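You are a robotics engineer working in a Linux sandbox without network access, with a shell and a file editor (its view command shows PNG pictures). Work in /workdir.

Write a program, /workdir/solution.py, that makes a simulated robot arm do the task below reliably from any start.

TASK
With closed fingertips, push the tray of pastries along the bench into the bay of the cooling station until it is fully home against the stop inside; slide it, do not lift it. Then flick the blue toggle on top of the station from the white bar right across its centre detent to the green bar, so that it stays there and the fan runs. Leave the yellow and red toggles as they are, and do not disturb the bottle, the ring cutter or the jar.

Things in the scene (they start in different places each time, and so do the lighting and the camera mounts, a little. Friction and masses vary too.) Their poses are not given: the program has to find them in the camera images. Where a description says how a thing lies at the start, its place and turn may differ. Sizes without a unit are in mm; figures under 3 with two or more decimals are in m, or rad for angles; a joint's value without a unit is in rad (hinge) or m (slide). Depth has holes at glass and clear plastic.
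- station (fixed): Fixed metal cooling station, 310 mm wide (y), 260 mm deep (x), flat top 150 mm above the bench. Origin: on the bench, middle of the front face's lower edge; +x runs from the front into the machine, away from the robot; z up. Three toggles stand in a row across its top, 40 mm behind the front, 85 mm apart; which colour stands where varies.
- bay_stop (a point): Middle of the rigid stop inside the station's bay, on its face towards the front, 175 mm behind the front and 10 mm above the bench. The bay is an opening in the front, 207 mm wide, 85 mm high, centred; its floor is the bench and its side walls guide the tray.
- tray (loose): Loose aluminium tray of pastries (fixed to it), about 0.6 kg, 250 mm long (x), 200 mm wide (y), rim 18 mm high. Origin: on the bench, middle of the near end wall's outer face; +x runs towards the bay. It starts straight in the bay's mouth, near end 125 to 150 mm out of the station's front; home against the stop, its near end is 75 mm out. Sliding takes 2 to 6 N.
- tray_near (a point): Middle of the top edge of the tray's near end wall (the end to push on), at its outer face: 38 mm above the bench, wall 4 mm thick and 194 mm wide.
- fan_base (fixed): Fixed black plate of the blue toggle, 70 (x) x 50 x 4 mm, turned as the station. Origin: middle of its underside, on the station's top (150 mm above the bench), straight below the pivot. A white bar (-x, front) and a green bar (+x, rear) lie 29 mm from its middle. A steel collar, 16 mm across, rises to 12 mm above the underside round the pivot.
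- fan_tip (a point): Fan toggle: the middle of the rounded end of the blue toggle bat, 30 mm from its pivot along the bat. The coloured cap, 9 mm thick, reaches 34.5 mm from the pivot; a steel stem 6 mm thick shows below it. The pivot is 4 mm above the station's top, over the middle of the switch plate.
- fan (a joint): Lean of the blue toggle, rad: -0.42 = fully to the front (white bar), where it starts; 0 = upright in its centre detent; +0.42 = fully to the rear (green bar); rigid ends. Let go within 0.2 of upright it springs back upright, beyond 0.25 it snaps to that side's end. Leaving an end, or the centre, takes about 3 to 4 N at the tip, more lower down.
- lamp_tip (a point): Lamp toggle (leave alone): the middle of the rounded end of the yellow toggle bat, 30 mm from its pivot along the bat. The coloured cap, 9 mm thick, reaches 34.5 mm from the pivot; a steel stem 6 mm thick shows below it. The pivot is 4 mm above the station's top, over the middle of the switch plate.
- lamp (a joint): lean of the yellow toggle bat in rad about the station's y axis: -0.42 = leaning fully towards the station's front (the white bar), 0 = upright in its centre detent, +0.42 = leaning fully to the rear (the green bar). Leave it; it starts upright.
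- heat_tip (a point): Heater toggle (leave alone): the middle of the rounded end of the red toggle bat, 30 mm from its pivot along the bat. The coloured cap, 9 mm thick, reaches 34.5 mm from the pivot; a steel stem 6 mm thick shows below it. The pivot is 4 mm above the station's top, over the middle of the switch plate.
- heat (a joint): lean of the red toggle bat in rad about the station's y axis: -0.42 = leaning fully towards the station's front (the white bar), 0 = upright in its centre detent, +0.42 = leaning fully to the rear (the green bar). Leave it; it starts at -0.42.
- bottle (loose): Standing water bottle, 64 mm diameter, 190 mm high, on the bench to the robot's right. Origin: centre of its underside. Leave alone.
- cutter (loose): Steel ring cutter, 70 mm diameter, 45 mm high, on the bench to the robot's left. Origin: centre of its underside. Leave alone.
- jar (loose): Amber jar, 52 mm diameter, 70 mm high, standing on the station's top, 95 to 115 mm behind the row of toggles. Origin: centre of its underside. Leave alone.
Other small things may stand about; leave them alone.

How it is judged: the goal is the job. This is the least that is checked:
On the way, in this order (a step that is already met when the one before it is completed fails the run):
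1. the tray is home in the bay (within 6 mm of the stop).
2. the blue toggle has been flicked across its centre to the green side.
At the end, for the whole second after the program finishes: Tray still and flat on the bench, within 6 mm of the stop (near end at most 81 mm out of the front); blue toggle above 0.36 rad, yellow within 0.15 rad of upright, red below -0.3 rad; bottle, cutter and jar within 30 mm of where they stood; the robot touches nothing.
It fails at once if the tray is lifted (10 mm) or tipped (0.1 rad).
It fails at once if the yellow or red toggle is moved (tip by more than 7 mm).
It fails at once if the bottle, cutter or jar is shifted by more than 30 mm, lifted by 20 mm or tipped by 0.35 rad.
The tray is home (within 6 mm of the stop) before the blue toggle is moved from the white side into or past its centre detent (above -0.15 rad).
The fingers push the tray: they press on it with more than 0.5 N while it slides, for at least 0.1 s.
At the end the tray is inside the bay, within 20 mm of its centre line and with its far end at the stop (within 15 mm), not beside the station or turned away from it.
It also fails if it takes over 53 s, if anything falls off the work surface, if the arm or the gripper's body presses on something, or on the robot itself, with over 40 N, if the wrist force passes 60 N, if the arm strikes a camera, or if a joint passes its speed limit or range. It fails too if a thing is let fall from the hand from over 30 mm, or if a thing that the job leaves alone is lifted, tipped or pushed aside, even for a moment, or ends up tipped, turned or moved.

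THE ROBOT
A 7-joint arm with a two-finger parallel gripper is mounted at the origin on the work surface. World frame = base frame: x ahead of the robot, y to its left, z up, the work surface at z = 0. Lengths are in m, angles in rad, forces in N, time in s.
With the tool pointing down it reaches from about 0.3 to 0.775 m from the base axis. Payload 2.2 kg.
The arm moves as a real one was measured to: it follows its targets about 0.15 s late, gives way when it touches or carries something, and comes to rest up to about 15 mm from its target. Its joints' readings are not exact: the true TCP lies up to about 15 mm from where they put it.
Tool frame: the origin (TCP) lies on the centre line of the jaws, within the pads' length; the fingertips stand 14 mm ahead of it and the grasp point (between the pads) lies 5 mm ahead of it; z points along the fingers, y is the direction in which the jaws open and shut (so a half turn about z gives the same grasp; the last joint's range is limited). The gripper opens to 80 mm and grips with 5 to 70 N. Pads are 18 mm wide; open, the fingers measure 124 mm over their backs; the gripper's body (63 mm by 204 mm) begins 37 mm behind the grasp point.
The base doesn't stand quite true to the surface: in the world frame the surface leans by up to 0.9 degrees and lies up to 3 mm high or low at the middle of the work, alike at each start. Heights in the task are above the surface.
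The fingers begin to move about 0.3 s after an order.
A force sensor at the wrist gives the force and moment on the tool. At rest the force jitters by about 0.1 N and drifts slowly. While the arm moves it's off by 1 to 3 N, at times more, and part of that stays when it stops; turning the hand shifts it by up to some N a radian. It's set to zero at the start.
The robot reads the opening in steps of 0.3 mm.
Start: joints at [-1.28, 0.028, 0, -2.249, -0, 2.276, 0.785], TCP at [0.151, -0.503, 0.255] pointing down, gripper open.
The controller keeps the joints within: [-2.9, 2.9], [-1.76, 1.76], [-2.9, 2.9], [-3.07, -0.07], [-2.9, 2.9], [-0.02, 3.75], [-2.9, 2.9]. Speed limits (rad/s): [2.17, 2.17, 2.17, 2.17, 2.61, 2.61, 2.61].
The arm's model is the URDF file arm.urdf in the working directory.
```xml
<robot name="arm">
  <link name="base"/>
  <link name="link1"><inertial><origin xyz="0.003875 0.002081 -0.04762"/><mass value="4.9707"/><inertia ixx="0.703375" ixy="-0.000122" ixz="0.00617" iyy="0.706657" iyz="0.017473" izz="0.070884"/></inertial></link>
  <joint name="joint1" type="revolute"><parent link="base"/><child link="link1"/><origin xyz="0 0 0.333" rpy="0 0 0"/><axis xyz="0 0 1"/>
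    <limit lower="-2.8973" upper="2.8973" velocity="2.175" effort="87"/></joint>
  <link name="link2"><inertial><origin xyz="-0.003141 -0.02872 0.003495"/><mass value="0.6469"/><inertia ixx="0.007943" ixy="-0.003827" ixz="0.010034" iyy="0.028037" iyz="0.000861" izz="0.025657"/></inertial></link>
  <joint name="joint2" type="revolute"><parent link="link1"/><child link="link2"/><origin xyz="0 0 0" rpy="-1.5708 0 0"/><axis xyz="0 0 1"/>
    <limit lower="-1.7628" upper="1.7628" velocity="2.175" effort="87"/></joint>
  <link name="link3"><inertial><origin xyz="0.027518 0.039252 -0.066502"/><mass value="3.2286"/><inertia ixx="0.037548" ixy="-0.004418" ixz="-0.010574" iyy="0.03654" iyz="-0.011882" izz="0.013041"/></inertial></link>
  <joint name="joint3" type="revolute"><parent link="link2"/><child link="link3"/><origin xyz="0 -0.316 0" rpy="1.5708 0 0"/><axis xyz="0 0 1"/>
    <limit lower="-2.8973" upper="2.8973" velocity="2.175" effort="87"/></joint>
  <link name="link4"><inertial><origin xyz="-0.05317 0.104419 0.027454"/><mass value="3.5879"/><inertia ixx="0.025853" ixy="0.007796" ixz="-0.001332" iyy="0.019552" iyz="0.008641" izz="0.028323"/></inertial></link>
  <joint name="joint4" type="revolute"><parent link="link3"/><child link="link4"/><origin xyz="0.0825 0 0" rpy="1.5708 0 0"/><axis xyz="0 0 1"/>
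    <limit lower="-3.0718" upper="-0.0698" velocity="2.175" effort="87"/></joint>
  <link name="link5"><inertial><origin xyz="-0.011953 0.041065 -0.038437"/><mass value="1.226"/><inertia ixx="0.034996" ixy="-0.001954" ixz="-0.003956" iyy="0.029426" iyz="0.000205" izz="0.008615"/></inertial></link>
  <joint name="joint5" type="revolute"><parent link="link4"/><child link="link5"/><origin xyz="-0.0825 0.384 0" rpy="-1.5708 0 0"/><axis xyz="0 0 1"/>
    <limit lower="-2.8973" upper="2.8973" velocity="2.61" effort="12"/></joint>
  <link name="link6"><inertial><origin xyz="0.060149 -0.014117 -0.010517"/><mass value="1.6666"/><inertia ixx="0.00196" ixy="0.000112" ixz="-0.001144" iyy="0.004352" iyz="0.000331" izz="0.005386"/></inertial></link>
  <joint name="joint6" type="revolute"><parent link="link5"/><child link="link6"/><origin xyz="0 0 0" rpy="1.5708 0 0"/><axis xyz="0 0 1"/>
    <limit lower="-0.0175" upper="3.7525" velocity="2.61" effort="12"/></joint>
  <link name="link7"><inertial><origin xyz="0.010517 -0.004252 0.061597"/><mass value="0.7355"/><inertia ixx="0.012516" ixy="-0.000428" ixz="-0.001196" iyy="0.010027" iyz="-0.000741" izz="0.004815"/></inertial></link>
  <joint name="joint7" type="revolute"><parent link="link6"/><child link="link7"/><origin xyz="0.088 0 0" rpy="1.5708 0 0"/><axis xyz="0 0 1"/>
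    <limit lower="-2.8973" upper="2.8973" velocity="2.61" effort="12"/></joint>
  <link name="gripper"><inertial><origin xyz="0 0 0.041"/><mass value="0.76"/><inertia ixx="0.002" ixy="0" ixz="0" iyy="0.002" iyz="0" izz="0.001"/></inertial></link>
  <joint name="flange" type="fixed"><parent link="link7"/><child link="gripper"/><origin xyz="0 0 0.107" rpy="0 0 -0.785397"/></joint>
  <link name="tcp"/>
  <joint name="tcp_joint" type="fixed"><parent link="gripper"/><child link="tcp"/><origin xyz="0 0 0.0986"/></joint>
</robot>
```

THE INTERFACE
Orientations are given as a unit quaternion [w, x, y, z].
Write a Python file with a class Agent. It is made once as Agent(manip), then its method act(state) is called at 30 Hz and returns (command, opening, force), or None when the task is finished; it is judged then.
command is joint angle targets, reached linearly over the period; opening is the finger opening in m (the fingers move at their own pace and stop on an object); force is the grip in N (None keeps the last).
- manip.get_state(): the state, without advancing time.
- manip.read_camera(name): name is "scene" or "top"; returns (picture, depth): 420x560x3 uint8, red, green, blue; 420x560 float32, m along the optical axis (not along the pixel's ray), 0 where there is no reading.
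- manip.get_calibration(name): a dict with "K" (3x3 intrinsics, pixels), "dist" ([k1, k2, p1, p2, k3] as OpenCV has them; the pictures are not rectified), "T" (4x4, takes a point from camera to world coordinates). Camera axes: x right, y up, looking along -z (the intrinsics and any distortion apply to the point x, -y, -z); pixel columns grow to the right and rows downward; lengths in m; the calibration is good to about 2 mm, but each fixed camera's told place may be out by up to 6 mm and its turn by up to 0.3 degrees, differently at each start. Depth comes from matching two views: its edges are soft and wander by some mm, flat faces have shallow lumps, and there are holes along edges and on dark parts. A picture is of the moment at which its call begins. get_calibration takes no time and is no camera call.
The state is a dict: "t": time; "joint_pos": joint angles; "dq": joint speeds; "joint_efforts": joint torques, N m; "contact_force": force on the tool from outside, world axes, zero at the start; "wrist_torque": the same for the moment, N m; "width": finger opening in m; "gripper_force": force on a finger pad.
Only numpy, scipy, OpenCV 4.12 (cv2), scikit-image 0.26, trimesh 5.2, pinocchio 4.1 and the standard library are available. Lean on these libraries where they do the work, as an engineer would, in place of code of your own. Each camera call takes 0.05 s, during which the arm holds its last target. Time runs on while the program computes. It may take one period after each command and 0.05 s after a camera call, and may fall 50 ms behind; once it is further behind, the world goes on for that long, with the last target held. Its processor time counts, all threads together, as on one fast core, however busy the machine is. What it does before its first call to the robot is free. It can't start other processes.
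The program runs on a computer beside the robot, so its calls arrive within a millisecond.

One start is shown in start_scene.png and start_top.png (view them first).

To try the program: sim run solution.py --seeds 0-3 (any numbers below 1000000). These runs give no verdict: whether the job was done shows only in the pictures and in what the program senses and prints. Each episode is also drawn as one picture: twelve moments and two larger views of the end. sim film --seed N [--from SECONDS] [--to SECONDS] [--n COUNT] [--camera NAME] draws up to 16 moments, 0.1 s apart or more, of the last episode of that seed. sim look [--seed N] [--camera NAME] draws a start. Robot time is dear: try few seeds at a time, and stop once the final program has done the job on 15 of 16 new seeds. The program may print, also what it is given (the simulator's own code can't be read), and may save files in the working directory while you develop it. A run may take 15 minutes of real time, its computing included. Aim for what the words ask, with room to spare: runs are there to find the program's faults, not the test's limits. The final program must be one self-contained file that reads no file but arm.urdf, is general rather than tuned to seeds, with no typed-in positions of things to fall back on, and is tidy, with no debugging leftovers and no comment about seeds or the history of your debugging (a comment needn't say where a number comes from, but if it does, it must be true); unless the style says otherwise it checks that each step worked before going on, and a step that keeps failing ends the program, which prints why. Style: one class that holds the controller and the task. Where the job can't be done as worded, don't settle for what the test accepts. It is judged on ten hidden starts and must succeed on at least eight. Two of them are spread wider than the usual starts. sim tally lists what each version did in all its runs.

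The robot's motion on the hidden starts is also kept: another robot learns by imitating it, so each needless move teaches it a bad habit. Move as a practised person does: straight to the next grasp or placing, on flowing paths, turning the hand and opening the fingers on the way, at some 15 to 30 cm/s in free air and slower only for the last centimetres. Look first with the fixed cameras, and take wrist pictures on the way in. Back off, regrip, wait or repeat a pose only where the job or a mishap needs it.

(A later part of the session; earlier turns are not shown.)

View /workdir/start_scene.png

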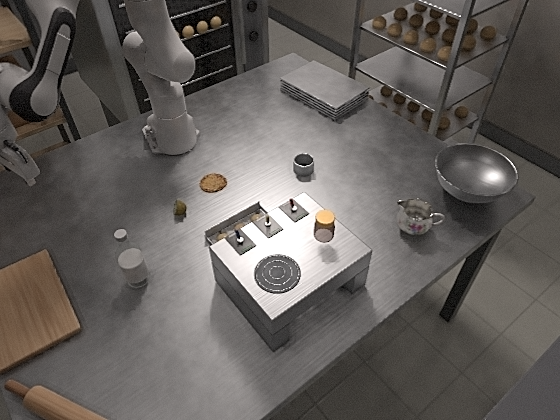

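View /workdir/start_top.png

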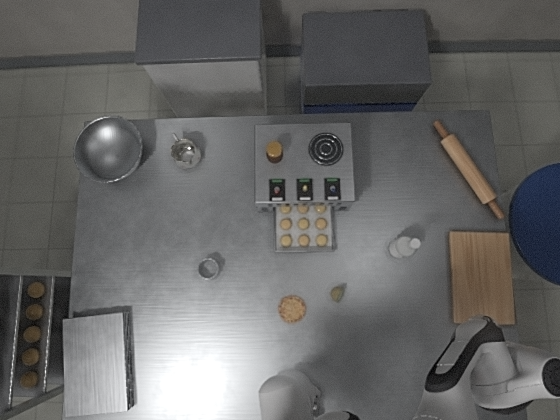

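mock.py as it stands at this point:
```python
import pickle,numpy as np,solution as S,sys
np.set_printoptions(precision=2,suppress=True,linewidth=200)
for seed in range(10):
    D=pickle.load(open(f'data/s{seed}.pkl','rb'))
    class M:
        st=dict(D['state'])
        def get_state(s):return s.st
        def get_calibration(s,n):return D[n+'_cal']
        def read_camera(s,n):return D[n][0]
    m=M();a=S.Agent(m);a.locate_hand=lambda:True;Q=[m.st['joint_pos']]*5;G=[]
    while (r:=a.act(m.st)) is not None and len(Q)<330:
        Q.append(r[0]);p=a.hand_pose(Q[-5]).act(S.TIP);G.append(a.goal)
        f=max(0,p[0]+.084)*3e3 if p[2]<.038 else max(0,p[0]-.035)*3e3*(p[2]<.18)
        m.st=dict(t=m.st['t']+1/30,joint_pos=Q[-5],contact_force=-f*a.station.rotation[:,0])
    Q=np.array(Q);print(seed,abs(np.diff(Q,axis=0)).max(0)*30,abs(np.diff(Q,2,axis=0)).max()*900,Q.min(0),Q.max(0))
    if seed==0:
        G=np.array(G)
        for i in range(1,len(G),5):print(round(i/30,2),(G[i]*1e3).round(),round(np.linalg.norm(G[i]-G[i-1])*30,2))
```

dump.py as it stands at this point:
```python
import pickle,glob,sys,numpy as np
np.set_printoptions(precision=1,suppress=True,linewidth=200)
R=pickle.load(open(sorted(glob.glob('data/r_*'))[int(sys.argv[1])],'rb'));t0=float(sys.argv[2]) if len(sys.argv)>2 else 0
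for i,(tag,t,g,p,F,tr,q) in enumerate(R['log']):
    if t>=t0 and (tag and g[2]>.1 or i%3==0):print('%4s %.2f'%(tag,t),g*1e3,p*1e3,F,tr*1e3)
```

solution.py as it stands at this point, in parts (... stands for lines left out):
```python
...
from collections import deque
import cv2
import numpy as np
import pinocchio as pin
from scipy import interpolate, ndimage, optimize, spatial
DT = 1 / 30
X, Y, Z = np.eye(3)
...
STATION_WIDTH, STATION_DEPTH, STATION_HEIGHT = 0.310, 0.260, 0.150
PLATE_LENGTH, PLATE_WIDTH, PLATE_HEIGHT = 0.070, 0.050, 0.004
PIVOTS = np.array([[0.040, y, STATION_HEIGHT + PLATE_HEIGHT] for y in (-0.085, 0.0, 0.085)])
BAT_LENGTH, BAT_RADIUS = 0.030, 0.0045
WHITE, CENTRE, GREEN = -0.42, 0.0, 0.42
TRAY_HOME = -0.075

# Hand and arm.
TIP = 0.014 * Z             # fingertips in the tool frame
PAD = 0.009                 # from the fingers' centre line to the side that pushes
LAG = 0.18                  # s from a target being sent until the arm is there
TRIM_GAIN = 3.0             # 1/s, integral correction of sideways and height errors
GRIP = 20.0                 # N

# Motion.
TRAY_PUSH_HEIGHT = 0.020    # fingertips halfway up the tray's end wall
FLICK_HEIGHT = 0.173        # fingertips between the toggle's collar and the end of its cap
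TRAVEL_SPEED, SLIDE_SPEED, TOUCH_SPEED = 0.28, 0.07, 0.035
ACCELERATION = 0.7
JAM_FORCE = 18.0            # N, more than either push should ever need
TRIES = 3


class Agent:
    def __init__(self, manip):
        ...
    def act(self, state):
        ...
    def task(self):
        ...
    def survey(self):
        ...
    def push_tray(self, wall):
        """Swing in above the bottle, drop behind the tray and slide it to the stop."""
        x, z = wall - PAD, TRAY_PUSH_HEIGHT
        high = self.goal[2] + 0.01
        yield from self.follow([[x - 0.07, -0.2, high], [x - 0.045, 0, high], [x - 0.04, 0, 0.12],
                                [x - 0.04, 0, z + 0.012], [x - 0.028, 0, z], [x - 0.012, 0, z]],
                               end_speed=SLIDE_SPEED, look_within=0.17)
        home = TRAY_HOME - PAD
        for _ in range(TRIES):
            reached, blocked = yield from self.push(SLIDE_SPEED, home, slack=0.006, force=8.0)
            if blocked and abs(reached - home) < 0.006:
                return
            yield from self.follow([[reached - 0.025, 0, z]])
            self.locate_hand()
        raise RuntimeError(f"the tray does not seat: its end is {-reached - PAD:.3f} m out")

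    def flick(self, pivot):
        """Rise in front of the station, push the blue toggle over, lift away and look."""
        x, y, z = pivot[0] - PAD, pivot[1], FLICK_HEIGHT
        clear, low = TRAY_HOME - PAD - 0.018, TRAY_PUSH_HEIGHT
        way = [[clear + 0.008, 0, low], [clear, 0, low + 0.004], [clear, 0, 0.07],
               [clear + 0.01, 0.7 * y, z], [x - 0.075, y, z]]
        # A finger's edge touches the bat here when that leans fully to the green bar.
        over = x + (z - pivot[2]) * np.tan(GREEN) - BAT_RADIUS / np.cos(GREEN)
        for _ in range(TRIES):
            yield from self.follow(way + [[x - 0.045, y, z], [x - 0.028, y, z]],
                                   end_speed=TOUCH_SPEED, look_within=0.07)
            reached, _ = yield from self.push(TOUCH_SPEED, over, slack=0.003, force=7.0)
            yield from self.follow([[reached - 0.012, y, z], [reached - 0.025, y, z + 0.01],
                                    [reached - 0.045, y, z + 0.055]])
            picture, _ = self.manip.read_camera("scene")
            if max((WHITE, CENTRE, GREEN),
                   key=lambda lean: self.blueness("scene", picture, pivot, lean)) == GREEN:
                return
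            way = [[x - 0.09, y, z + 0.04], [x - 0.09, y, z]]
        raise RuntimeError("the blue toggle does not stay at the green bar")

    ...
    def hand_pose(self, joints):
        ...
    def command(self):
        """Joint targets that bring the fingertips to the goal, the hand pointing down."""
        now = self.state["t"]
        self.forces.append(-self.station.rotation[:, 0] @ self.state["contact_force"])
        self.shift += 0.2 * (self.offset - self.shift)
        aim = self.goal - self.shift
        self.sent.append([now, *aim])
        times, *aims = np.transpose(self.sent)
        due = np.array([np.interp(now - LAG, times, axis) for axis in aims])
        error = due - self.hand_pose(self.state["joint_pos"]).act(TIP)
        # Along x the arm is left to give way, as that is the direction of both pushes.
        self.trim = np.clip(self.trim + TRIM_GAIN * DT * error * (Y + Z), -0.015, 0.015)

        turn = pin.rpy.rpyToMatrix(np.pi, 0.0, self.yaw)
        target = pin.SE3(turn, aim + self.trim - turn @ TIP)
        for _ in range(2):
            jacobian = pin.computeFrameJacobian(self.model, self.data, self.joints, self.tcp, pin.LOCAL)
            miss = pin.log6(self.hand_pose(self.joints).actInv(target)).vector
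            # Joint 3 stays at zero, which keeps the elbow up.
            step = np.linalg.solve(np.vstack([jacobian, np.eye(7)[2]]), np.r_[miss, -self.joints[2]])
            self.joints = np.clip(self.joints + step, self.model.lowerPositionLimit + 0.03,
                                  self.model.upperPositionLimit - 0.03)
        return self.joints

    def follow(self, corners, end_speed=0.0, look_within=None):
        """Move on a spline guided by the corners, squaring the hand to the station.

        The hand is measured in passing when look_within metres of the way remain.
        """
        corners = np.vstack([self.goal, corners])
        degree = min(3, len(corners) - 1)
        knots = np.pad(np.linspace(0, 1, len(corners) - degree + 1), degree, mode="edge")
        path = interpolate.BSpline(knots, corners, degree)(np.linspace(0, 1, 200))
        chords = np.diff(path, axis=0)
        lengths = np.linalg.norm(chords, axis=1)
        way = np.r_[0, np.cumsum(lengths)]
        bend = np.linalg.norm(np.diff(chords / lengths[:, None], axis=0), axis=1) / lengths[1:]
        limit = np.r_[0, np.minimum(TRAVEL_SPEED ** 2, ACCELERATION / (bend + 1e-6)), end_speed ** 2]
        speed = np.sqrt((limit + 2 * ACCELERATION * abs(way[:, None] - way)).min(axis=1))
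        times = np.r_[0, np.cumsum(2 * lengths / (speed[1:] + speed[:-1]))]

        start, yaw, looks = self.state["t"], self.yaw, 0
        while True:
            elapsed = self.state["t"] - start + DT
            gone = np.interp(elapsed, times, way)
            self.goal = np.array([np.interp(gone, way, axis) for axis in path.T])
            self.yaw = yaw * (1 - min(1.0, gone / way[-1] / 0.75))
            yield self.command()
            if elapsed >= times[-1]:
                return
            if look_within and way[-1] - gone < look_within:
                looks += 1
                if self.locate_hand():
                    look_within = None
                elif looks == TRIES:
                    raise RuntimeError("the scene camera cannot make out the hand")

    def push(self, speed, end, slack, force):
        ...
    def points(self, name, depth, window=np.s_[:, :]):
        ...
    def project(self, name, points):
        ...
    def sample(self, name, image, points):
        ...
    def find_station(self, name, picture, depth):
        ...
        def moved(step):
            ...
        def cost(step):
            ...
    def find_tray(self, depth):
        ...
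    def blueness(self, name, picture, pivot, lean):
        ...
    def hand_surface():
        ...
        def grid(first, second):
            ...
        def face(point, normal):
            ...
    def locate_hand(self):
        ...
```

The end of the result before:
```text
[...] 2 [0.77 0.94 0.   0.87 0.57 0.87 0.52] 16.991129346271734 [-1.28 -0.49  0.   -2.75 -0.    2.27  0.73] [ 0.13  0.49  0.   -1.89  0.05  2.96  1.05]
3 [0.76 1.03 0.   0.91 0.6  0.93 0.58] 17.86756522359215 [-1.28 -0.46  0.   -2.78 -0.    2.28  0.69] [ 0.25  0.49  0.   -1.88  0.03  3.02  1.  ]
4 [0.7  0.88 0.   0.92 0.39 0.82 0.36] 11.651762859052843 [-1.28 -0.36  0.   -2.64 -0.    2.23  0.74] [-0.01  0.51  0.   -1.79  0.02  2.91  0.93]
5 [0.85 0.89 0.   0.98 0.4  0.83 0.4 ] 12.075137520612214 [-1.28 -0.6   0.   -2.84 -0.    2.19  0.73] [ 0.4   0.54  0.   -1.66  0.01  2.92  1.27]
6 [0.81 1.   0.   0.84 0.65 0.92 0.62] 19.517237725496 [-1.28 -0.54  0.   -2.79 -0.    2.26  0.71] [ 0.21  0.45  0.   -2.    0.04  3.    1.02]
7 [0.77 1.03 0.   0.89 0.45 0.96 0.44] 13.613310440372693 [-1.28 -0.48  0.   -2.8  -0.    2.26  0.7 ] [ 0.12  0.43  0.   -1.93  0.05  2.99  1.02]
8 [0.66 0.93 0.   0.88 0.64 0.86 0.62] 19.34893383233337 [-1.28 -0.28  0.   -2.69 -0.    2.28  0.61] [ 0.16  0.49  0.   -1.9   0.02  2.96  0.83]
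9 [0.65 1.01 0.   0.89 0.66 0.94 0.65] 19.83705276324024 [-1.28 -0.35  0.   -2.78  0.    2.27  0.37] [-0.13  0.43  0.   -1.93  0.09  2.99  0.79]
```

```bash
cd /workdir; python - <<'E'
s=open('solution.py').read()
s=s.replace("path = interpolate.BSpline(knots, corners, degree)(np.linspace(0, 1, 200))","path = interpolate.BSpline(knots, corners, degree)(np.sin(np.linspace(0, np.pi / 2, 200)) ** 2)")
s=s.replace("[x - 0.07, -0.2, high]","[x - 0.05, -0.17, high]")
open('solution.py','w').write(s)
E
python mock.py | grep -E '^[0-9] '; cat solution.py dbg_tail.py > dbg.py; sim run dbg.py --seeds 1; python dump.py -1
```

```text
0 [0.76 0.97 0.   0.84 0.43 0.9  0.37] 12.881705223668293 [-1.28 -0.47  0.   -2.75 -0.    2.27  0.74] [ 0.06  0.44  0.   -1.99  0.05  2.96  1.01]
1 [0.81 1.07 0.   0.89 0.58 0.98 0.51] 17.4154784678013 [-1.28 -0.55  0.   -2.82 -0.    2.26  0.66] [ 0.42  0.45  0.   -1.95  0.03  3.03  1.03]
2 [0.76 0.94 0.   0.87 0.56 0.87 0.49] 16.94306558868305 [-1.28 -0.46  0.   -2.73 -0.    2.27  0.74] [ 0.13  0.49  0.   -1.89  0.05  2.96  1.05]
3 [0.75 1.03 0.   0.91 0.59 0.93 0.52] 17.84628130952442 [-1.28 -0.45  0.   -2.78 -0.    2.28  0.69] [ 0.25  0.49  0.   -1.88  0.03  3.02  1.  ]
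4 [0.69 0.87 0.   0.92 0.39 0.82 0.34] 11.62849201360862 [-1.28 -0.34  0.   -2.64 -0.    2.23  0.75] [-0.    0.51  0.   -1.79  0.02  2.91  0.93]
5 [0.83 0.89 0.   0.97 0.4  0.83 0.39] 12.057152080979952 [-1.28 -0.58  0.   -2.82 -0.    2.19  0.74] [ 0.4   0.54  0.   -1.66  0.01  2.92  1.27]
6 [0.79 1.   0.   0.84 0.65 0.92 0.56] 19.47707051934088 [-1.28 -0.52  0.   -2.77 -0.    2.27  0.71] [ 0.21  0.45  0.   -2.    0.04  3.    1.02]
7 [0.76 1.03 0.   0.89 0.45 0.96 0.4 ] 13.58258750468736 [-1.28 -0.46  0.   -2.8  -0.    2.26  0.71] [ 0.12  0.43  0.   -1.93  0.05  2.99  1.02]
8 [0.66 0.93 0.   0.88 0.64 0.86 0.56] 19.345580438024566 [-1.28 -0.28  0.   -2.69 -0.    2.28  0.61] [ 0.16  0.49  0.   -1.9   0.02  2.96  0.83]
9 [0.66 1.01 0.   0.89 0.66 0.94 0.58] 19.797726348342344 [-1.28 -0.34  0.   -2.78  0.    2.27  0.37] [-0.13  0.43  0.   -1.93  0.09  2.99  0.79]
seed 1: ran (10.52 s)
  peaks (forces smoothed over 0.04 s; joint_speed as a share of its limit): {'wrist_N': 15.97, 'joint_speed': 0.56}
  printed:
    station [0.548 0.143 0.   ] 0.175 wall -0.142 y 0.085
    hand 2.87 True [-6.5 -0.6 -2.2]
    push 5.45 past end mm 1.2 True
    hand 6.68 True [-8.1 -0.6 -3.2]
    push 8.43 past end mm -0.1 True
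    done: the tray is home and the blue toggle is on green
    lean [np.float32(-0.014), np.float32(-0.007), np.float32(0.088)]
seed 1 drawn, picture: /workdir/pics/film_13_1.png
1 run
     0.00 [-499.9 -565.6  248.5] [-499.9 -565.6  248.5] [0. 0. 0.] [0. 0. 0.]
     0.20 [-497.8 -562.8  248.6] [-500.  -565.6  248.5] [-0.   0.1 -0. ] [0.  0.1 0. ]
     0.30 [-491.5 -554.4  248.8] [-500.  -565.5  248.1] [ 0. -0.  0.] [0.  0.2 0.1]
     0.40 [-481.  -540.4  249.2] [-499.4 -564.1  246.7] [-0.7 -0.7  1. ] [0.  0.6 0.5]
     0.50 [-466.4 -520.8  249.6] [-493.7 -558.8  243.5] [-1.2  0.1  0.4] [0.  2.3 1.7]
     0.60 [-449.8 -498.4  250.2] [-480.6 -546.6  241.1] [-0.8 -0.7 -0.6] [0.  4.9 3.9]
     0.70 [-433.2 -475.8  250.7] [-462.1 -527.1  241.9] [ 0.3 -1.2 -2.1] [0.  8.1 6.4]
     0.80 [-416.8 -453.1  251.3] [-442.4 -502.4  245.6] [-0.2 -1.2 -0. ] [ 0.  11.   8.2]
     0.90 [-400.5 -430.4  251.8] [-424.4 -475.4  250.3] [ 0.3  0.5 -0. ] [ 0.  12.7  8.7]
     1.00 [-384.3 -407.5  252.3] [-408.2 -448.3  254. ] [ 0.2 -0.4  1.5] [ 0.  13.   8.2]
     1.10 [-368.3 -384.5  252.8] [-392.6 -422.3  255.7] [-1.5  0.8  0. ] [ 0.  12.3  7.2]
     1.20 [-352.5 -361.5  253.2] [-377.  -397.9  255.7] [ 0.2  0.4 -0.7] [ 0.  10.9  6.1]
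     1.30 [-336.8 -338.2  253.7] [-361.2 -375.   255. ] [-0.4  0.5  1.8] [0.  9.4 5.3]
     1.40 [-321.4 -314.9  254.1] [-345.4 -353.1  254.3] [ 1.4  0.8 -0.8] [0.  8.1 4.9]
     1.50 [-306.2 -291.3  254.4] [-329.5 -331.5  253.8] [ 0.2  0.2 -0.4] [0.  7.3 4.8]
     1.60 [-291.3 -267.6  254.7] [-313.9 -309.2  253.9] [-0.2  2.6 -1.7] [0.  6.9 4.9]
     1.70 [-276.8 -243.7  254.8] [-298.6 -286.1  254.4] [-1.  -0.3 -0.7] [0.  6.7 4.9]
     1.80 [-262.7 -219.5  254.9] [-283.8 -262.3  255.3] [-0.4  1.7  1.5] [0.  6.6 4.8]
     1.90 [-249.1 -195.   254.7] [-269.3 -237.7  256. ] [0.8 1.1 1.4] [0.  6.3 4.5]
     2.00 [-236.2 -170.2  254.3] [-255.4 -212.6  256.4] [ 0.5  0.9 -0.8] [0.  5.8 4.1]
     2.10 [-224.1 -145.   253.6] [-242.8 -187.2  256.3] [ 0.6  0.9 -0.9] [0.  5.  3.6]
     2.20 [-213.3 -119.2  252.1] [-232.4 -161.4  256. ] [ 2.1  1.7 -1.6] [0.  4.  3.1]
     2.30 [-204.4  -92.8  249.5] [-224.3 -135.6  255.5] [2.  0.9 0.3] [0.  2.7 2.5]
     2.40 [-198.5  -65.9  244.4] [-217.4 -110.1  254.5] [ 0.7 -0.4  1.6] [0.  1.5 1.7]
     2.50 [-196.4  -42.2  235.2] [-210.3  -85.   252.2] [1.9 1.4 0.7] [0.  0.6 0.7]
     2.60 [-195.4  -23.9  221.4] [-205.1  -60.1  246.3] [0.1 2.2 1.3] [ 0.   0.3 -0.3]
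     2.70 [-194.3  -11.1  203. ] [-201.8  -37.7  236.7] [0.7 0.3 1.9] [ 0.   0.1 -1.4]
     2.80 [-193.3   -3.2  178.2] [-200.3  -20.4  222.1] [0.3 1.4 2.5] [ 0.  -0.1 -2.7]
     2.95 [-192.    -0.   136.4] [-206.8   -6.   187.9] [-1.1  1.4  0.7] [ 0.  -0.1 -3.8]
     3.05 [-191.4    0.   108.4] [-206.7   -2.6  165.3] [-0.3  0.1  0.2] [ 0.   0.2 -5.7]
     3.15 [-190.8    0.    80.4] [-203.9   -1.8  139.7] [0.9 1.1 1.7] [ 0.   0.6 -8.8]
     3.25 [-189.4    0.    54.4] [-203.3   -1.8  108.7] [ 1.3  2.1 -1.1] [  0.    1.1 -11.2]
     3.35 [-186.1    0.    35.5] [-203.4   -1.6   77.1] [-1.7  0.2 -1.1] [  0.    1.5 -12.3]
     3.45 [-180.     0.    24.8] [-200.8   -0.7   48.7] [-0.1  1.3  0.3] [  0.    1.8 -12.3]
     3.55 [-169.5    0.    20.4] [-194.9    0.2   26. ] [-0.6  1.5 -2.1] [  0.    1.9 -10.9]
     3.65 [-163.    0.   20.] [-185.8    0.9   11.6] [-0.2  1.2 -2.8] [ 0.   1.6 -7.7]
push 3.75 [-156.    0.   20.] [-172.4    1.4    6.9] [ 2.6  1.1 -1.2] [ 0.   1.3 -3.8]
push 3.85 [-149.    0.   20.] [-160.9    1.7    9.1] [ 1.2  1.3 -0.5] [ 0.   0.8 -0.2]
push 3.95 [-142.    0.   20.] [-153.     1.9   12.1] [-0.8  1.  -1.6] [0.  0.2 2.4]
push 4.05 [-135.    0.   20.] [-147.3    1.9   14.3] [-0.5  1.7 -0.8] [ 0.  -0.4  4.3]
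push 4.15 [-128.    0.   20.] [-141.4    1.7   16.5] [-0.7  0.9 -0.7] [ 0.  -0.9  5.6]
push 4.25 [-121.    0.   20.] [-134.5    1.4   19.2] [-0.8  0.4 -1.3] [ 0.  -1.4  6.1]
push 4.35 [-114.    0.   20.] [-127.8    1.    21.9] [-0.2  0.8 -0.5] [ 0.  -1.7  5.8]
push 4.45 [-107.    0.   20.] [-121.5    0.7   24.6] [-0.8  1.1 -0.4] [ 0.  -2.   4.7]
push 4.55 [-100.    0.   20.] [-115.5    0.4   26.4] [ 0.2  1.1 -0.2] [ 0.  -2.1  2.9]
push 4.65 [-93.6   0.   20. ] [-109.3    0.1   26.4] [-0.9  0.4  2. ] [ 0.  -2.2  1. ]
push 4.75 [-88.8   0.   20. ] [-102.4    0.1   25.7] [-0.7  1.1  2.1] [ 0.  -2.2 -0.8]
push 4.85 [-85.2   0.   20. ] [-96.1   0.1  24. ] [-0.4  1.1  1.8] [ 0.  -2.2 -2.2]
push 4.95 [-81.7   0.   20. ] [-91.3   0.   21.5] [-1.4  0.7  1.2] [ 0.  -2.3 -2.9]
push 5.05 [-78.2   0.   20. ] [-87.6   0.   19.1] [-1.7  1.2  1.4] [ 0.  -2.3 -2.8]
push 5.15 [-74.7   0.   20. ] [-84.1   0.1  17.9] [-1.1  1.   1.8] [ 0.  -2.3 -2.3]
push 5.25 [-71.2   0.   20. ] [-83.   -0.7  17.9] [-4.1  0.5  0.3] [ 0.  -2.2 -1.6]
push 5.35 [-67.7   0.   20. ] [-82.7  -1.   17.9] [-8.3  0.6  4.1] [ 0.  -1.9 -1. ]
     5.45 [-65.7   0.   20. ] [-82.8  -1.   18.1] [-9.9 -0.5  2.6] [ 0.  -1.6 -0.4]
     5.55 [-71.6   0.   20. ] [-82.8  -1.1  18.2] [-11.5  -0.7   3. ] [ 0.  -1.2  0.1]
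     5.65 [-84.3   0.   20.6] [-83.   -1.1  18.2] [-10.   -0.7   2.5] [ 0.  -0.9  0.7]
     5.75 [-95.6   0.   23.4] [-83.5  -1.1  18. ] [-2.7  0.7  3.2] [ 0.  -0.6  1.3]
     5.85 [-100.     0.    30.6] [-86.1  -1.4  16.9] [ 1.2  1.1 -0.2] [ 0.  -0.2  2.2]
     5.95 [-101.5    0.7   45.4] [-92.5  -1.8  16.3] [-0.4  1.1 -1.5] [0.  0.3 4.2]
     6.05 [-101.1    5.4   66.7] [-95.   -1.3  22.6] [-0.  -0.1 -1. ] [0.  0.8 7.2]
     6.15 [-99.4  15.5  92.2] [-91.2   1.   38.8] [ 0.7  0.8 -1.7] [ 0.   0.9 10.4]
     6.25 [-96.6  28.2 117. ] [-86.8   7.1  64. ] [ 0.6  1.3 -0.2] [ 0.   0.9 13. ]
     6.35 [-91.7  42.5 140.4] [-83.8  18.5  95.9] [ 0.1  0.7 -0.9] [ 0.   0.9 14.2]
     6.45 [-84.4  55.7 158. ] [-84.   33.6 128.4] [ 1.1  0.5 -0.7] [ 0.   0.3 13. ]
     6.55 [-74.   66.3 168. ] [-83.9  49.  156.6] [-0.3  2.9  2.2] [ 0.  -0.7  9.8]
     6.65 [-59.4  75.3 172.4] [-80.9  61.2 175.8] [-0.5  0.7  1.6] [ 0.  -1.8  5.4]
     6.80 [-26.3  84.  173. ] [-71.1  71.7 183.9] [0.1 2.3 0.1] [ 0.  -2.   1.1]
     6.90 [ -9.3  84.9 173. ] [-58.8  75.4 182.2] [-2.   0.5 -1.1] [ 0.  -0.8 -2.1]
     7.00 [  0.8  85.  173. ] [-34.9  81.  180.9] [-0.   1.   0.6] [ 0.   0.5 -4.9]
push 7.10 [  4.2  85.  173. ] [-13.8  85.1 174.9] [1.  2.2 0.9] [ 0.   0.8 -6.2]
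push 7.13 [  5.3  85.  173. ] [ -8.6  85.8 172. ] [1.3 2.8 1. ] [ 0.   0.7 -6.2]
push 7.17 [  6.5  85.  173. ] [ -4.3  86.4 169.1] [ 1.3  2.6 -0.4] [ 0.   0.6 -5.8]
push 7.20 [  7.7  85.  173. ] [ -1.   86.8 166.2] [ 0.8  1.8 -1. ] [ 0.   0.4 -5.1]
push 7.23 [  8.8  85.  173. ] [  1.4  87.1 163.8] [ 1.   0.6 -1.6] [ 0.   0.2 -4.2]
push 7.27 [ 10.  85. 173.] [  3.3  87.3 161.9] [ 0.8  0.4 -1.2] [ 0.  -0.1 -3.1]
push 7.30 [ 11.2  85.  173. ] [  4.9  87.4 160.9] [ 0.4  0.4 -1.5] [ 0.  -0.3 -1.9]
push 7.33 [ 12.3  85.  173. ] [  6.2  87.5 160.6] [ 0.2  1.  -0.7] [ 0.  -0.5 -0.7]
push 7.37 [ 13.5  85.  173. ] [  7.4  87.5 161.1] [-0.1  0.9 -0.5] [ 0.  -0.8  0.5]
push 7.40 [ 14.7  85.  173. ] [  8.5  87.4 162.2] [ 0.1  0.7 -0.7] [ 0.  -1.   1.6]
push 7.43 [ 15.8  85.  173. ] [  9.7  87.4 163.8] [0.1 1.1 0. ] [ 0.  -1.3  2.5]
push 7.47 [ 17.  85. 173.] [ 11.   87.3 165.5] [0.5 0.6 0.6] [ 0.  -1.5  3.3]
push 7.50 [ 18.2  85.  173. ] [ 12.4  87.2 167.2] [0.5 0.8 0.6] [ 0.  -1.7  3.8]
push 7.53 [ 19.3  85.  173. ] [ 13.6  87.  168.9] [ 0.2  0.9 -0.1] [ 0.  -1.9  4.2]
push 7.57 [ 20.5  85.  173. ] [ 14.6  86.7 170.4] [-1.6  1.5 -1.4] [ 0.  -2.1  4.5]
push 7.60 [ 21.7  85.  173. ] [ 14.9  86.5 171.3] [-1.3  1.6 -1.9] [ 0.  -2.2  4.7]
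push 7.63 [ 22.8  85.  173. ] [ 15.   86.3 171.9] [-1.6  1.5 -2. ] [ 0.  -2.4  4.8]
push 7.67 [ 24.  85. 173.] [ 15.2  86.  172.4] [-1.7  0.9 -2. ] [ 0.  -2.5  4.8]
push 7.70 [ 25.2  85.  173. ] [ 15.5  85.8 172.9] [-1.7  1.4 -1.7] [ 0.  -2.5  4.8]
push 7.73 [ 26.3  85.  173. ] [ 16.   85.7 173.4] [-1.7  1.5 -1.1] [ 0.  -2.6  4.8]
push 7.77 [ 27.5  85.  173. ] [ 16.7  85.6 173.9] [-1.3  1.2 -0.8] [ 0.  -2.7  4.7]
push 7.80 [ 28.7  85.  173. ] [ 17.7  85.5 174.5] [-1.4  1.6 -0.3] [ 0.  -2.7  4.6]
push 7.83 [ 29.8  85.  173. ] [ 19.   85.4 175. ] [-1.1  2.1  0.1] [ 0.  -2.8  4.4]
push 7.87 [ 31.  85. 173.] [ 20.5  85.3 175.6] [-0.3  1.4 -0.3] [ 0.  -2.8  4.1]
push 7.90 [ 32.2  85.  173. ] [ 22.1  85.1 176.3] [0.1 1.1 0.3] [ 0.  -2.8  3.8]
push 7.93 [ 33.3  85.  173. ] [ 23.8  84.8 176.7] [0.2 0.6 0.6] [ 0.  -2.8  3.4]
push 7.97 [ 34.5  85.  173. ] [ 25.3  84.5 177. ] [0.9 1.2 0.4] [ 0.  -2.7  3. ]
push 8.00 [ 35.7  85.  173. ] [ 26.5  84.2 177. ] [-6.2  3.   5.5] [ 0.  -2.6  2.6]
push 8.03 [ 36.8  85.  173. ] [ 26.5  84.2 177. ] [-6.3  1.7  5.4] [ 0.  -2.6  2.2]
push 8.07 [ 38.  85. 173.] [ 26.2  84.2 177.1] [-4.8  2.9  1.4] [ 0.  -2.5  1.8]
push 8.10 [ 39.2  85.  173. ] [ 26.3  84.2 177. ] [-6.4  1.   4.7] [ 0.  -2.4  1.4]
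push 8.13 [ 40.3  85.  173. ] [ 26.5  84.2 177.1] [-6.3  1.   4.7] [ 0.  -2.3  1. ]
push 8.17 [ 41.5  85.  173. ] [ 26.8  84.3 177.1] [-6.2  0.2  4.1] [ 0.  -2.3  0.6]
push 8.20 [ 42.7  85.  173. ] [ 27.2  84.3 177.1] [-6.2  0.9  4.7] [ 0.  -2.2  0.2]
push 8.23 [ 43.8  85.  173. ] [ 28.1  84.3 177.2] [-5.3  0.9  3.6] [ 0.  -2.1 -0.2]
push 8.27 [ 45.  85. 173.] [ 29.3  84.3 177.3] [-3.2  0.7  3.2] [ 0.  -2.  -0.7]
push 8.30 [ 46.2  85.  173. ] [ 31.1  84.3 177.3] [-0.4  1.8  1.2] [ 0.  -2.  -1.1]
push 8.33 [ 47.3  85.  173. ] [ 33.1  84.3 176.9] [-0.2  0.9  0.6] [ 0.  -1.9 -1.5]
push 8.37 [ 48.5  85.  173. ] [ 34.6  84.3 176. ] [-11.9   0.6  13. ] [ 0.  -1.8 -1.8]
push 8.40 [ 49.7  85.  173. ] [ 34.7  84.3 175.8] [-12.9  -0.5  15.6] [ 0.  -1.8 -2.1]
     8.50 [ 46.2  85.  173.1] [ 34.5  84.3 176.2] [-11.   -0.3   9.4] [ 0.  -1.5 -3.1]
     8.60 [ 35.7  85.  174.2] [ 34.5  84.2 176.3] [-10.    0.1   8.7] [ 0.  -1.3 -4.1]
     8.70 [ 21.1  85.  180.3] [ 34.3  84.2 176. ] [-8.3  0.3 10.9] [ 0.  -1.1 -5. ]
     8.80 [  7.5  85.  194.2] [ 32.6  84.3 175.3] [1.4 0.8 1.7] [ 0.  -0.8 -5.4]
     8.90 [ -2.5  85.  211.1] [ 25.   84.4 172.1] [ 0.1  0.4 -2.8] [ 0.  -0.6 -3.5]
     9.00 [ -8.1  85.  222.5] [ 17.3  85.9 179. ] [-0.   0.5 -3.1] [ 0.  -0.7  1.5]
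     9.10 [-10.4  85.  227.7] [ 11.5  87.7 199.1] [ 0.3  0.6 -0.9] [ 0.  -1.4  6.6]
```

```bash
cd /workdir; python - <<'E'
s=open('solution.py').read()
s=s.replace('''        # Along x the arm is left to give way, as that is the direction of both pushes.
        self.trim = np.clip(self.trim + TRIM_GAIN * DT * error * (Y + Z), -0.015, 0.015)
''','''        # Only in slow, level motion is the error a steady one. Along x, the direction of both
        # pushes, the arm is left to give way.
        if np.ptp(aims[1:], axis=1).max() < 0.012:
            self.trim = np.clip(self.trim + TRIM_GAIN * DT * error * (Y + Z), -0.015, 0.015)
''')
s=s.replace("TRIM_GAIN = 3.0 ","TRIM_GAIN = 2.0 ").replace("ACCELERATION = 0.7","ACCELERATION = 0.5").replace("PAD - 0.018, TRAY","PAD - 0.022, TRAY")
open('solution.py','w').write(s)
E
cat solution.py dbg_tail.py > dbg.py; sim run dbg.py --seeds 2-3; python dump.py -1 2.6;python dump.py -2 2.6 | awk 'NR%2'
```

```text
seed 2: ran (10.96 s, 0.07 s of it while the program computed)
  peaks (forces smoothed over 0.04 s; joint_speed as a share of its limit): {'wrist_N': 13.95, 'joint_speed': 0.46}
  printed:
    station [0.59  0.023 0.002] -0.162 wall -0.134 y 0.0
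    hand 2.94 True [-9.8  5.  -2.1]
    push 5.46 past end mm 0.5 True
    hand 6.86 True [-10.    6.5  -1.9]
    push 8.71 past end mm -0.6 True
    done: the tray is home and the blue toggle is on green
    lean [np.float32(-0.015), np.float32(-0.01), np.float32(0.07)]
seed 3: ran (11.27 s, 0.12 s of it while the program computed)
  peaks (forces smoothed over 0.04 s; joint_speed as a share of its limit): {'wrist_N': 23.32, 'joint_speed': 0.47}
  printed:
    station [ 0.582  0.049 -0.004] 0.029 wall -0.146 y 0.085
    hand 2.96 True [-10.    4.7  -7.5]
    push 5.51 past end mm -2.6 True
    hand 6.91 True [-10.6   3.6  -6.7]
    push 8.99 past end mm -3.0 True
    done: the tray is home and the blue toggle is on green
    lean [np.float32(-0.042), np.float32(-0.004), np.float32(0.055)]
seed 2 drawn, picture: /workdir/pics/film_15_2.png
seed 3 drawn, picture: /workdir/pics/film_15_3.png
2 run
     2.67 [-187.1  -19.7  215.9] [-196.8  -48.   239.3] [-0.9  1.1 -0.3] [0.  0.1 0.1]
     2.77 [-186.2   -9.8  199.4] [-196.1  -31.1  228.6] [-0.3  2.2 -0.9] [0.  0.1 0.1]
     2.88 [-185.3   -3.2  178.1] [-194.9  -18.9  215.4] [-0.8  1.   0.1] [0.  0.1 0.1]
     3.02 [-184.    -0.   137.4] [-201.9   -2.   187.9] [0.5 0.4 0.6] [0.  0.1 0.1]
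     3.12 [-183.5    0.   109.4] [-200.3    1.3  168.4] [-0.1  0.6  1.5] [0.  0.1 0.1]
     3.23 [-182.8    0.    82.1] [-197.3    1.1  143.3] [ 0.6 -0.7  0.5] [0.  0.1 0.1]
     3.33 [-181.8    0.    59.2] [-196.    -0.8  112.4] [ 0.8 -0.9 -0.2] [0.  0.1 0.1]
     3.42 [-179.6    0.    41.4] [-195.5   -2.1   82.7] [-1.1 -0.2 -0.4] [0.  0.1 0.1]
     3.52 [-175.5    0.    29.3] [-192.9   -2.    58.5] [ 0.3  0.7 -0. ] [0.  0.1 0.1]
     3.62 [-169.1    0.    22.8] [-188.4   -1.2   40.3] [-0.5 -1.  -0.8] [0.  0.1 0.1]
     3.73 [-159.3    0.    20.2] [-182.3   -0.5   28.1] [-0.8 -0.5 -0.4] [0.  0.1 0.1]
push 3.83 [-152.7    0.    20. ] [-174.     0.1   21.8] [-0.7  0.4 -0.4] [0.  0.1 0.1]
push 3.92 [-145.7    0.    20. ] [-163.     0.9   20.3] [0.3 1.  0.4] [0. 0. 0.]
push 4.03 [-138.7    0.    20. ] [-153.8    1.2   20.6] [ 0.7  0.1 -0.6] [ 0.  -0.2 -0.1]
push 4.12 [-131.7    0.    20. ] [-146.3    1.1   21.1] [-0.8 -0.2  0.1] [ 0.  -0.4 -0.2]
push 4.22 [-124.7    0.    20. ] [-140.2    0.8   21.1] [-1.9  0.4  1.2] [ 0.  -0.6 -0.5]
push 4.33 [-117.7    0.    20. ] [-134.1    0.7   21.2] [-1.1  0.2  0.2] [ 0.  -0.8 -0.7]
push 4.42 [-110.7    0.    20. ] [-127.2    0.6   21.3] [-2.3  0.2  0.6] [ 0.  -0.9 -0.9]
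push 4.53 [-103.7    0.    20. ] [-120.     0.5   21.3] [-2.7  0.3  1.9] [ 0.  -1.  -1.2]
push 4.62 [-96.8   0.   20. ] [-112.8    0.3   21.4] [-1.9 -0.4  2.2] [ 0.  -1.1 -1.5]
push 4.72 [-91.1   0.   20. ] [-105.8    0.2   21.4] [-1.3  0.3  2.2] [ 0.  -1.1 -1.8]
push 4.83 [-87.1   0.   20. ] [-99.2   0.2  21.2] [-1.4  0.9  1.4] [ 0.  -1.2 -2. ]
push 4.92 [-83.6   0.   20. ] [-93.6   0.1  20.5] [-1.9 -0.1  1.3] [ 0.  -1.2 -2.2]
push 5.03 [-80.1   0.   20. ] [-89.4   0.   19.6] [-1.7  0.2  1.1] [ 0.  -1.2 -2.2]
push 5.12 [-76.6   0.   20. ] [-86.1   0.1  19. ] [-1.7 -0.3  1.3] [ 0.  -1.2 -2. ]
push 5.22 [-73.1   0.   20. ] [-84.4  -0.3  18.9] [-5.1 -0.7  2.3] [ 0.  -1.2 -1.8]
push 5.33 [-69.6   0.   20. ] [-83.8  -1.1  19. ] [-6.7 -1.2  3.2] [ 0.  -1.  -1.6]
push 5.42 [-66.1   0.   20. ] [-83.5  -1.4  19.2] [-9.8 -0.4  3.6] [ 0.  -0.8 -1.4]
     5.53 [-68.6   0.   20. ] [-83.5  -1.5  19.3] [-12.7  -1.6   4.5] [ 0.  -0.5 -1.2]
     5.62 [-76.1   0.   20.1] [-83.6  -1.5  19.3] [-11.4  -1.7   4.4] [ 0.  -0.2 -1.1]
     5.72 [-88.3   0.   20.7] [-83.7  -1.5  19.2] [-9.6 -1.3  5.5] [ 0.   0.1 -0.9]
     5.83 [-98.5   0.   22.9] [-84.4  -1.6  18.9] [0.1 0.3 0.7] [ 0.   0.4 -0.7]
     5.92 [-103.1    0.    27.7] [-88.8  -1.6  16.6] [ 0.3 -0.8  0.4] [ 0.   0.8 -0.1]
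     6.03 [-105.1    0.    37.6] [-95.8  -1.1  14.2] [-0.5  0.4 -0.4] [0.  0.9 0.3]
     6.12 [-105.5    0.    52.8] [-99.6  -0.1  17.4] [-0.6  0.2 -1.2] [0.  0.9 0.3]
     6.22 [-104.7    0.    73. ] [-97.9   1.   28.2] [-0.6  0.2 -1.2] [0.  0.9 0.3]
     6.33 [-102.8    0.    98.1] [-94.6   2.   44.7] [-0.5  0.6 -1.2] [0.  0.9 0.3]
     6.42 [-99.4   0.  123.6] [-92.1   3.   66.1] [ 0.  -0.3 -1.6] [0.  0.9 0.3]
     6.53 [-94.4   0.  143.8] [-89.3   4.2  92.9] [ 1.8 -0.5 -1.2] [0.  0.9 0.3]
     6.62 [-87.6   0.  158. ] [-88.1   4.9 121. ] [-0.5 -1.1  0.1] [0.  0.9 0.3]
     6.72 [-78.6   0.  166.7] [-87.1   4.7 144.9] [0.5 1.7 0.3] [0.  0.9 0.3]
     6.83 [-66.1   0.  171.6] [-83.9   3.9 161.2] [0.6 0.6 1.4] [0.  0.9 0.3]
     6.97 [-37.6   0.  173. ] [-73.3   4.5 173. ] [ 0.  -0.4  0.5] [0.  0.9 0.3]
     7.08 [-19.6   0.  173. ] [-63.5   4.  176.2] [-1.9  0.4 -0.6] [0.  0.7 0.1]
     7.17 [ -6.7   0.  173. ] [-43.6   3.4 179.5] [0.6 0.4 0.6] [ 0.   0.1 -1.1]
     7.28 [  1.3   0.  173. ] [-23.5   1.9 178.4] [ 1.  -1.2  2.1] [ 0.  -0.3 -2.3]
push 7.38 [  4.2   0.  173. ] [ -8.8   0.8 173.1] [0.2 0.2 0.6] [ 0.  -0.5 -2.7]
push 7.41 [  5.3   0.  173. ] [ -5.2   0.7 171.1] [ 0.8 -0.8 -0.5] [ 0.  -0.5 -2.6]
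push 7.44 [  6.5   0.  173. ] [ -2.2   0.6 169.3] [ 0.9 -0.6 -0.1] [ 0.  -0.5 -2.3]
push 7.47 [  7.7   0.  173. ] [  0.1   0.7 167.7] [ 0.9 -0.5 -0.2] [ 0.  -0.6 -2. ]
push 7.51 [  8.8   0.  173. ] [  1.9   0.9 166.5] [ 1.   0.1 -1. ] [ 0.  -0.6 -1.5]
push 7.54 [ 10.   0. 173.] [  3.4   1.1 165.8] [ 0.1  0.2 -0.6] [ 0.  -0.7 -1.1]
push 7.58 [ 11.2   0.  173. ] [  4.6   1.3 165.6] [ 0.5  0.2 -0.3] [ 0.  -0.8 -0.6]
push 7.61 [ 12.3   0.  173. ] [  5.7   1.6 165.8] [0.3 0.  0.1] [ 0.  -0.9 -0.1]
push 7.64 [ 13.5   0.  173. ] [  6.7   1.7 166.4] [ 0.1  0.1 -0.3] [ 0.  -1.   0.4]
push 7.67 [ 14.7   0.  173. ] [  7.7   1.8 167.3] [ 0.3  0.  -0.2] [ 0.  -1.1  0.7]
push 7.71 [ 15.8   0.  173. ] [  8.7   1.8 168.4] [-0.1  0.  -0.6] [ 0.  -1.2  1.1]
push 7.74 [ 17.   0. 173.] [  9.6   1.8 169.6] [-0.1  0.2 -0.5] [ 0.  -1.3  1.3]
push 7.78 [ 18.2   0.  173. ] [ 10.6   1.7 170.7] [-0.7  0.7 -0.4] [ 0.  -1.5  1.4]
push 7.81 [ 19.3   0.  173. ] [ 11.5   1.6 171.8] [-0.7 -0.1  0.2] [ 0.  -1.6  1.5]
push 7.84 [ 20.5   0.  173. ] [ 12.5   1.3 172.7] [-0.6 -0.8 -0.3] [ 0.  -1.7  1.5]
push 7.88 [ 21.7   0.  173. ] [ 13.5   1.1 173.4] [-0.4 -0.2  0.3] [ 0.  -1.7  1.5]
push 7.91 [ 22.8   0.  173. ] [ 14.4   0.9 173.8] [-3.1  0.8  0.3] [ 0.  -1.8  1.5]
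push 7.94 [ 24.   0. 173.] [ 14.5   0.8 173.8] [-4.4  1.2  1.8] [ 0.  -1.8  1.4]
push 7.97 [ 25.2   0.  173. ] [ 14.5   0.8 173.7] [-5.3  0.9  2.8] [ 0.  -1.9  1.4]
push 8.01 [ 26.3   0.  173. ] [ 14.5   0.8 173.8] [-5.1  0.7  2.5] [ 0.  -1.9  1.3]
push 8.04 [ 27.5   0.  173. ] [ 14.8   0.8 174. ] [-5.2  0.4  2.3] [ 0.  -2.   1.2]
push 8.07 [ 28.7   0.  173. ] [ 15.3   0.8 174.3] [-5.6  0.5  3.6] [ 0.  -2.1  1.2]
push 8.11 [ 29.8   0.  173. ] [ 16.2   0.8 174.7] [-4.4  0.7  4.3] [ 0.  -2.1  1. ]
push 8.14 [ 31.   0. 173.] [ 17.3   0.8 175.3] [-4.2  0.5  3.7] [ 0.  -2.2  0.9]
push 8.18 [ 32.2   0.  173. ] [ 18.8   0.8 175.9] [-2.4  0.2  2.3] [ 0.  -2.2  0.7]
push 8.21 [ 33.3   0.  173. ] [ 20.6   0.7 176.3] [-0.8  0.2  0.4] [ 0.  -2.3  0.5]
push 8.24 [ 34.5   0.  173. ] [ 22.5   0.5 176.3] [-0.3  0.6  0.3] [ 0.  -2.3  0.2]
push 8.28 [ 35.7   0.  173. ] [ 24.4   0.2 176. ] [-0.5  0.1  0.4] [ 0.  -2.3  0. ]
push 8.31 [ 36.8   0.  173. ] [ 26.2  -0.1 175.2] [-0.5  0.7  0.3] [ 0.  -2.3 -0.1]
push 8.34 [ 38.   0. 173.] [ 27.1  -0.3 174.5] [-7.9  0.7  8.3] [ 0.  -2.3 -0.2]
push 8.38 [ 39.2   0.  173. ] [ 27.2  -0.3 174.4] [-8.1 -0.5  7.4] [ 0.  -2.2 -0.3]
push 8.41 [ 40.3   0.  173. ] [ 27.2  -0.4 174.5] [-6.  -0.2  2.6] [ 0.  -2.2 -0.4]
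push 8.44 [ 41.5   0.  173. ] [ 27.2  -0.4 174.5] [-7.2 -0.2  5.1] [ 0.  -2.2 -0.5]
push 8.47 [ 42.7   0.  173. ] [ 27.5  -0.4 174.6] [-6.6 -0.9  4.4] [ 0.  -2.2 -0.6]
push 8.51 [ 43.8   0.  173. ] [ 28.   -0.4 174.7] [-6.5 -0.3  3.7] [ 0.  -2.1 -0.7]
push 8.54 [ 45.   0. 173.] [ 29.   -0.4 174.8] [-3.9  0.2  3. ] [ 0.  -2.1 -0.8]
push 8.57 [ 46.2   0.  173. ] [ 30.6  -0.4 175. ] [-0.7 -0.3  0. ] [ 0.  -2.1 -1. ]
push 8.61 [ 47.3   0.  173. ] [ 32.6  -0.3 175. ] [-0.1  0.1 -0.4] [ 0.  -2.1 -1.1]
push 8.64 [ 48.5   0.  173. ] [ 34.1  -0.4 174.5] [-10.   -0.2   7.5] [ 0.  -2.  -1.2]
push 8.68 [ 49.7   0.  173. ] [ 34.1  -0.5 174. ] [-12.7   0.1  13. ] [ 0.  -2.  -1.3]
     8.78 [ 47.2   0.  173. ] [ 34.   -0.5 174.6] [-11.   -0.9   5.9] [ 0.  -1.9 -1.6]
     8.88 [ 39.7   0.  173.5] [ 34.   -0.5 174.6] [-10.6  -0.5   6.3] [ 0.  -1.8 -1.9]
     8.97 [ 27.7   0.  176.6] [ 33.9  -0.6 174.5] [-9.5 -0.2  6.9] [ 0.  -1.7 -2.2]
     9.07 [ 15.8   0.  184.2] [ 33.3  -0.6 174.2] [-3.6  0.5  7.1] [ 0.  -1.6 -2.3]
     9.18 [  4.5   0.  198. ] [ 29.7  -1.  173.5] [ 0.9  0.3 -0.9] [ 0.  -1.6 -2.3]
     9.28 [ -3.4   0.  211.8] [ 22.5  -1.2 175. ] [ 0.5 -0.3 -2.5] [ 0.  -1.6 -2.3]
     9.38 [ -8.1   0.  221.6] [ 16.   -0.2 186.7] [ 0.5  0.  -0.6] [ 0.  -1.6 -2.3]
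     9.47 [-10.6   0.  226.9] [  9.4   0.6 204.2] [1.  0.7 0.3] [ 0.  -1.6 -2.3]
     9.57 [-11.   0. 228.] [  2.    0.3 218.5] [ 0.7 -0.6  0.4] [ 0.  -1.6 -2.3]
     2.62 [-199.6  -27.5  227. ] [-204.6  -58.7  247.7] [ 1.7  0.3 -1.5] [0.  0.1 0.1]
     2.83 [-197.9   -6.8  193.9] [-203.8  -23.9  227. ] [-0.3  1.   0.7] [0.  0.1 0.1]
     3.08 [-195.8   -0.   127.9] [-213.9    1.6  176.2] [-2.8 -0.2 -0.7] [0.  0.1 0.1]
     3.27 [-194.6    0.    73.8] [-209.2    2.4  131.6] [ 0.7  0.7 -0.1] [0.  0.1 0.1]
     3.48 [-190.5    0.    36.6] [-207.2    0.7   75.6] [-0.9  0.4 -0.1] [0.  0.1 0.1]
     3.67 [-178.2    0.    21.5] [-198.4    0.8   36.7] [-0.8  0.1 -0.8] [0.  0.1 0.1]
push 3.88 [-162.3    0.    20. ] [-182.     1.    20.9] [-1.   0.4 -1.1] [0.  0.1 0.1]
push 4.08 [-148.3    0.    20. ] [-162.5    1.4   20.7] [-0.6 -0.3 -0.3] [ 0.  -0.4 -0.1]
push 4.28 [-134.3    0.    20. ] [-150.2    1.5   21.1] [-1.2  0.1 -0. ] [ 0.  -1.  -0.5]
push 4.47 [-120.3    0.    20. ] [-136.2    1.1   21.1] [-1.8  0.6  0.8] [ 0.  -1.5 -0.9]
push 4.67 [-106.3    0.    20. ] [-122.     0.8   21.2] [-1.7  0.2  1.1] [ 0.  -1.9 -1.4]
push 4.88 [-93.2   0.   20. ] [-108.1    0.4   21.3] [-1.8  0.9  0.9] [ 0.  -2.1 -1.9]
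push 5.08 [-85.1   0.   20. ] [-95.2   0.2  20.6] [-0.7 -0.6  1.4] [ 0.  -2.2 -2.3]
push 5.28 [-78.1   0.   20. ] [-87.2   0.   19. ] [-8.8 -1.6  9.8] [ 0.  -2.2 -2.1]
push 5.47 [-71.1   0.   20. ] [-86.6  -1.2  19.1] [-8.8 -0.5  3.4] [ 0.  -1.9 -1.8]
     5.67 [-81.1   0.   20.1] [-86.7  -1.2  19.2] [-10.2  -1.5   4.1] [ 0.  -1.4 -1.4]
     5.88 [-100.6    0.    24.1] [-87.7  -1.3  18.7] [ 0.1  0.7 -0.2] [ 0.  -0.9 -1. ]
     6.08 [-105.4    0.5   42.8] [-98.3  -1.8  15. ] [-0.7 -0.4 -1.2] [ 0.  -0.6 -0.3]
     6.28 [-104.2   10.4   80.8] [-96.6  -1.1  32.8] [-0.6  0.5 -1.5] [ 0.  -0.6 -0.3]
     6.47 [-98.4  35.1 128.6] [-90.8  10.   73.8] [-0.1 -1.6 -0.7] [ 0.  -0.6 -0.3]
     6.67 [-86.   57.6 160.1] [-88.7  38.1 126.5] [-0.5  1.8  0. ] [ 0.  -0.6 -0.3]
     6.88 [-63.8  73.9 172. ] [-82.8  61.  163. ] [-1.3  0.3  0.1] [ 0.  -0.6 -0.3]
     7.12 [-18.   84.7 173. ] [-61.7  74.1 177.1] [-1.5 -0.4 -2. ] [ 0.  -0.6 -0.3]
     7.33 [  1.8  85.  173. ] [-21.8  83.5 178. ] [-0.  -0.6  0.6] [ 0.  -0.6 -0.6]
push 7.42 [  5.3  85.  173. ] [ -7.5  84.9 173.3] [ 0.6  0.8 -0.8] [ 0.  -0.5 -1. ]
push 7.49 [  7.7  85.  173. ] [ -1.2  85.2 170.3] [ 0.9 -0.1 -0.3] [ 0.  -0.6 -0.7]
push 7.56 [ 10.  85. 173.] [  2.9  85.4 168.3] [ 0.5 -0.5 -1. ] [ 0.  -0.6 -0.1]
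push 7.62 [ 12.3  85.  173. ] [  5.6  85.6 167.8] [-0.   0.2 -0.9] [ 0.  -0.7  0.6]
push 7.69 [ 14.7  85.  173. ] [  7.8  85.8 168.6] [-0.6 -0.2 -0.8] [ 0.  -0.8  1.2]
push 7.76 [ 17.  85. 173.] [  9.7  85.9 170.3] [-0.8 -0.1 -0.5] [ 0.  -0.9  1.6]
push 7.83 [ 19.3  85.  173. ] [ 11.3  85.8 171.9] [-2.1 -0.3 -1.6] [ 0.  -1.   1.8]
push 7.89 [ 21.7  85.  173. ] [ 11.5  85.8 171.9] [-4.1 -0.   0.1] [ 0.  -1.1  1.9]
push 7.96 [ 24.  85. 173.] [ 12.   85.7 172.2] [-4.5 -0.1  0.7] [ 0.  -1.2  2.1]
push 8.03 [ 26.3  85.  173. ] [ 13.8  85.7 173.2] [-3.7  0.3  0.8] [ 0.  -1.3  2.1]
push 8.09 [ 28.7  85.  173. ] [ 16.8  85.7 174.4] [-1.1  0.3  0.6] [ 0.  -1.4  1.9]
push 8.16 [ 31.  85. 173.] [ 20.6  85.4 175.3] [-0.7 -0.3 -0. ] [ 0.  -1.5  1.6]
push 8.22 [ 33.3  85.  173. ] [ 23.7  85.  175.2] [-8.8  1.8  8.2] [ 0.  -1.5  1.3]
push 8.29 [ 35.7  85.  173. ] [ 23.4  84.9 175.4] [-6.8  1.2  1.6] [ 0.  -1.5  1. ]
push 8.36 [ 38.  85. 173.] [ 23.7  84.9 175.4] [-7.1  0.3  2.6] [ 0.  -1.5  0.7]
push 8.43 [ 40.3  85.  173. ] [ 24.4  85.  175.5] [-7.3 -0.8  3.3] [ 0.  -1.5  0.4]
push 8.49 [ 42.7  85.  173. ] [ 26.6  85.  175.8] [-3.  -0.5  1.8] [ 0.  -1.5  0. ]
push 8.56 [ 45.  85. 173.] [ 30.8  84.9 175.8] [-5.5  0.5  1.8] [ 0.  -1.5 -0.4]
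push 8.62 [ 47.3  85.  173. ] [ 31.1  84.8 175.2] [-12.1   0.6   8.6] [ 0.  -1.4 -0.6]
push 8.69 [ 49.7  85.  173. ] [ 31.   84.8 175.6] [-10.5   0.4   4.3] [ 0.  -1.4 -1. ]
push 8.76 [ 52.  85. 173.] [ 31.2  84.9 175.4] [-13.8  -0.2   7.6] [ 0.  -1.4 -1.3]
push 8.82 [ 54.3  85.  173. ] [ 31.3  84.8 175.5] [-14.8  -0.3   6.5] [ 0.  -1.4 -1.6]
push 8.89 [ 56.7  85.  173. ] [ 31.4  84.8 175.5] [-16.6  -0.6   8. ] [ 0.  -1.3 -2. ]
push 8.96 [ 59.  85. 173.] [ 31.5  84.7 175.6] [-18.   -0.5   8.4] [ 0.  -1.3 -2.3]
     9.12 [ 52.1  85.  173.1] [ 31.7  84.6 175.6] [-21.3  -0.8  10.4] [ 0.  -1.2 -3.2]
     9.32 [ 26.3  85.  177.6] [ 31.3  84.6 175.3] [-16.3  -0.1  13.2] [ 0.  -1.  -4.1]
     9.53 [  2.1  85.  198.4] [ 27.3  84.3 173.9] [ 0.3 -0.4  0.3] [ 0.  -1.  -4.4]
     9.72 [-10.6  85.  221.8] [ 11.7  84.4 185. ] [-0.5 -0.4 -1.6] [ 0.  -1.  -4.4]
```

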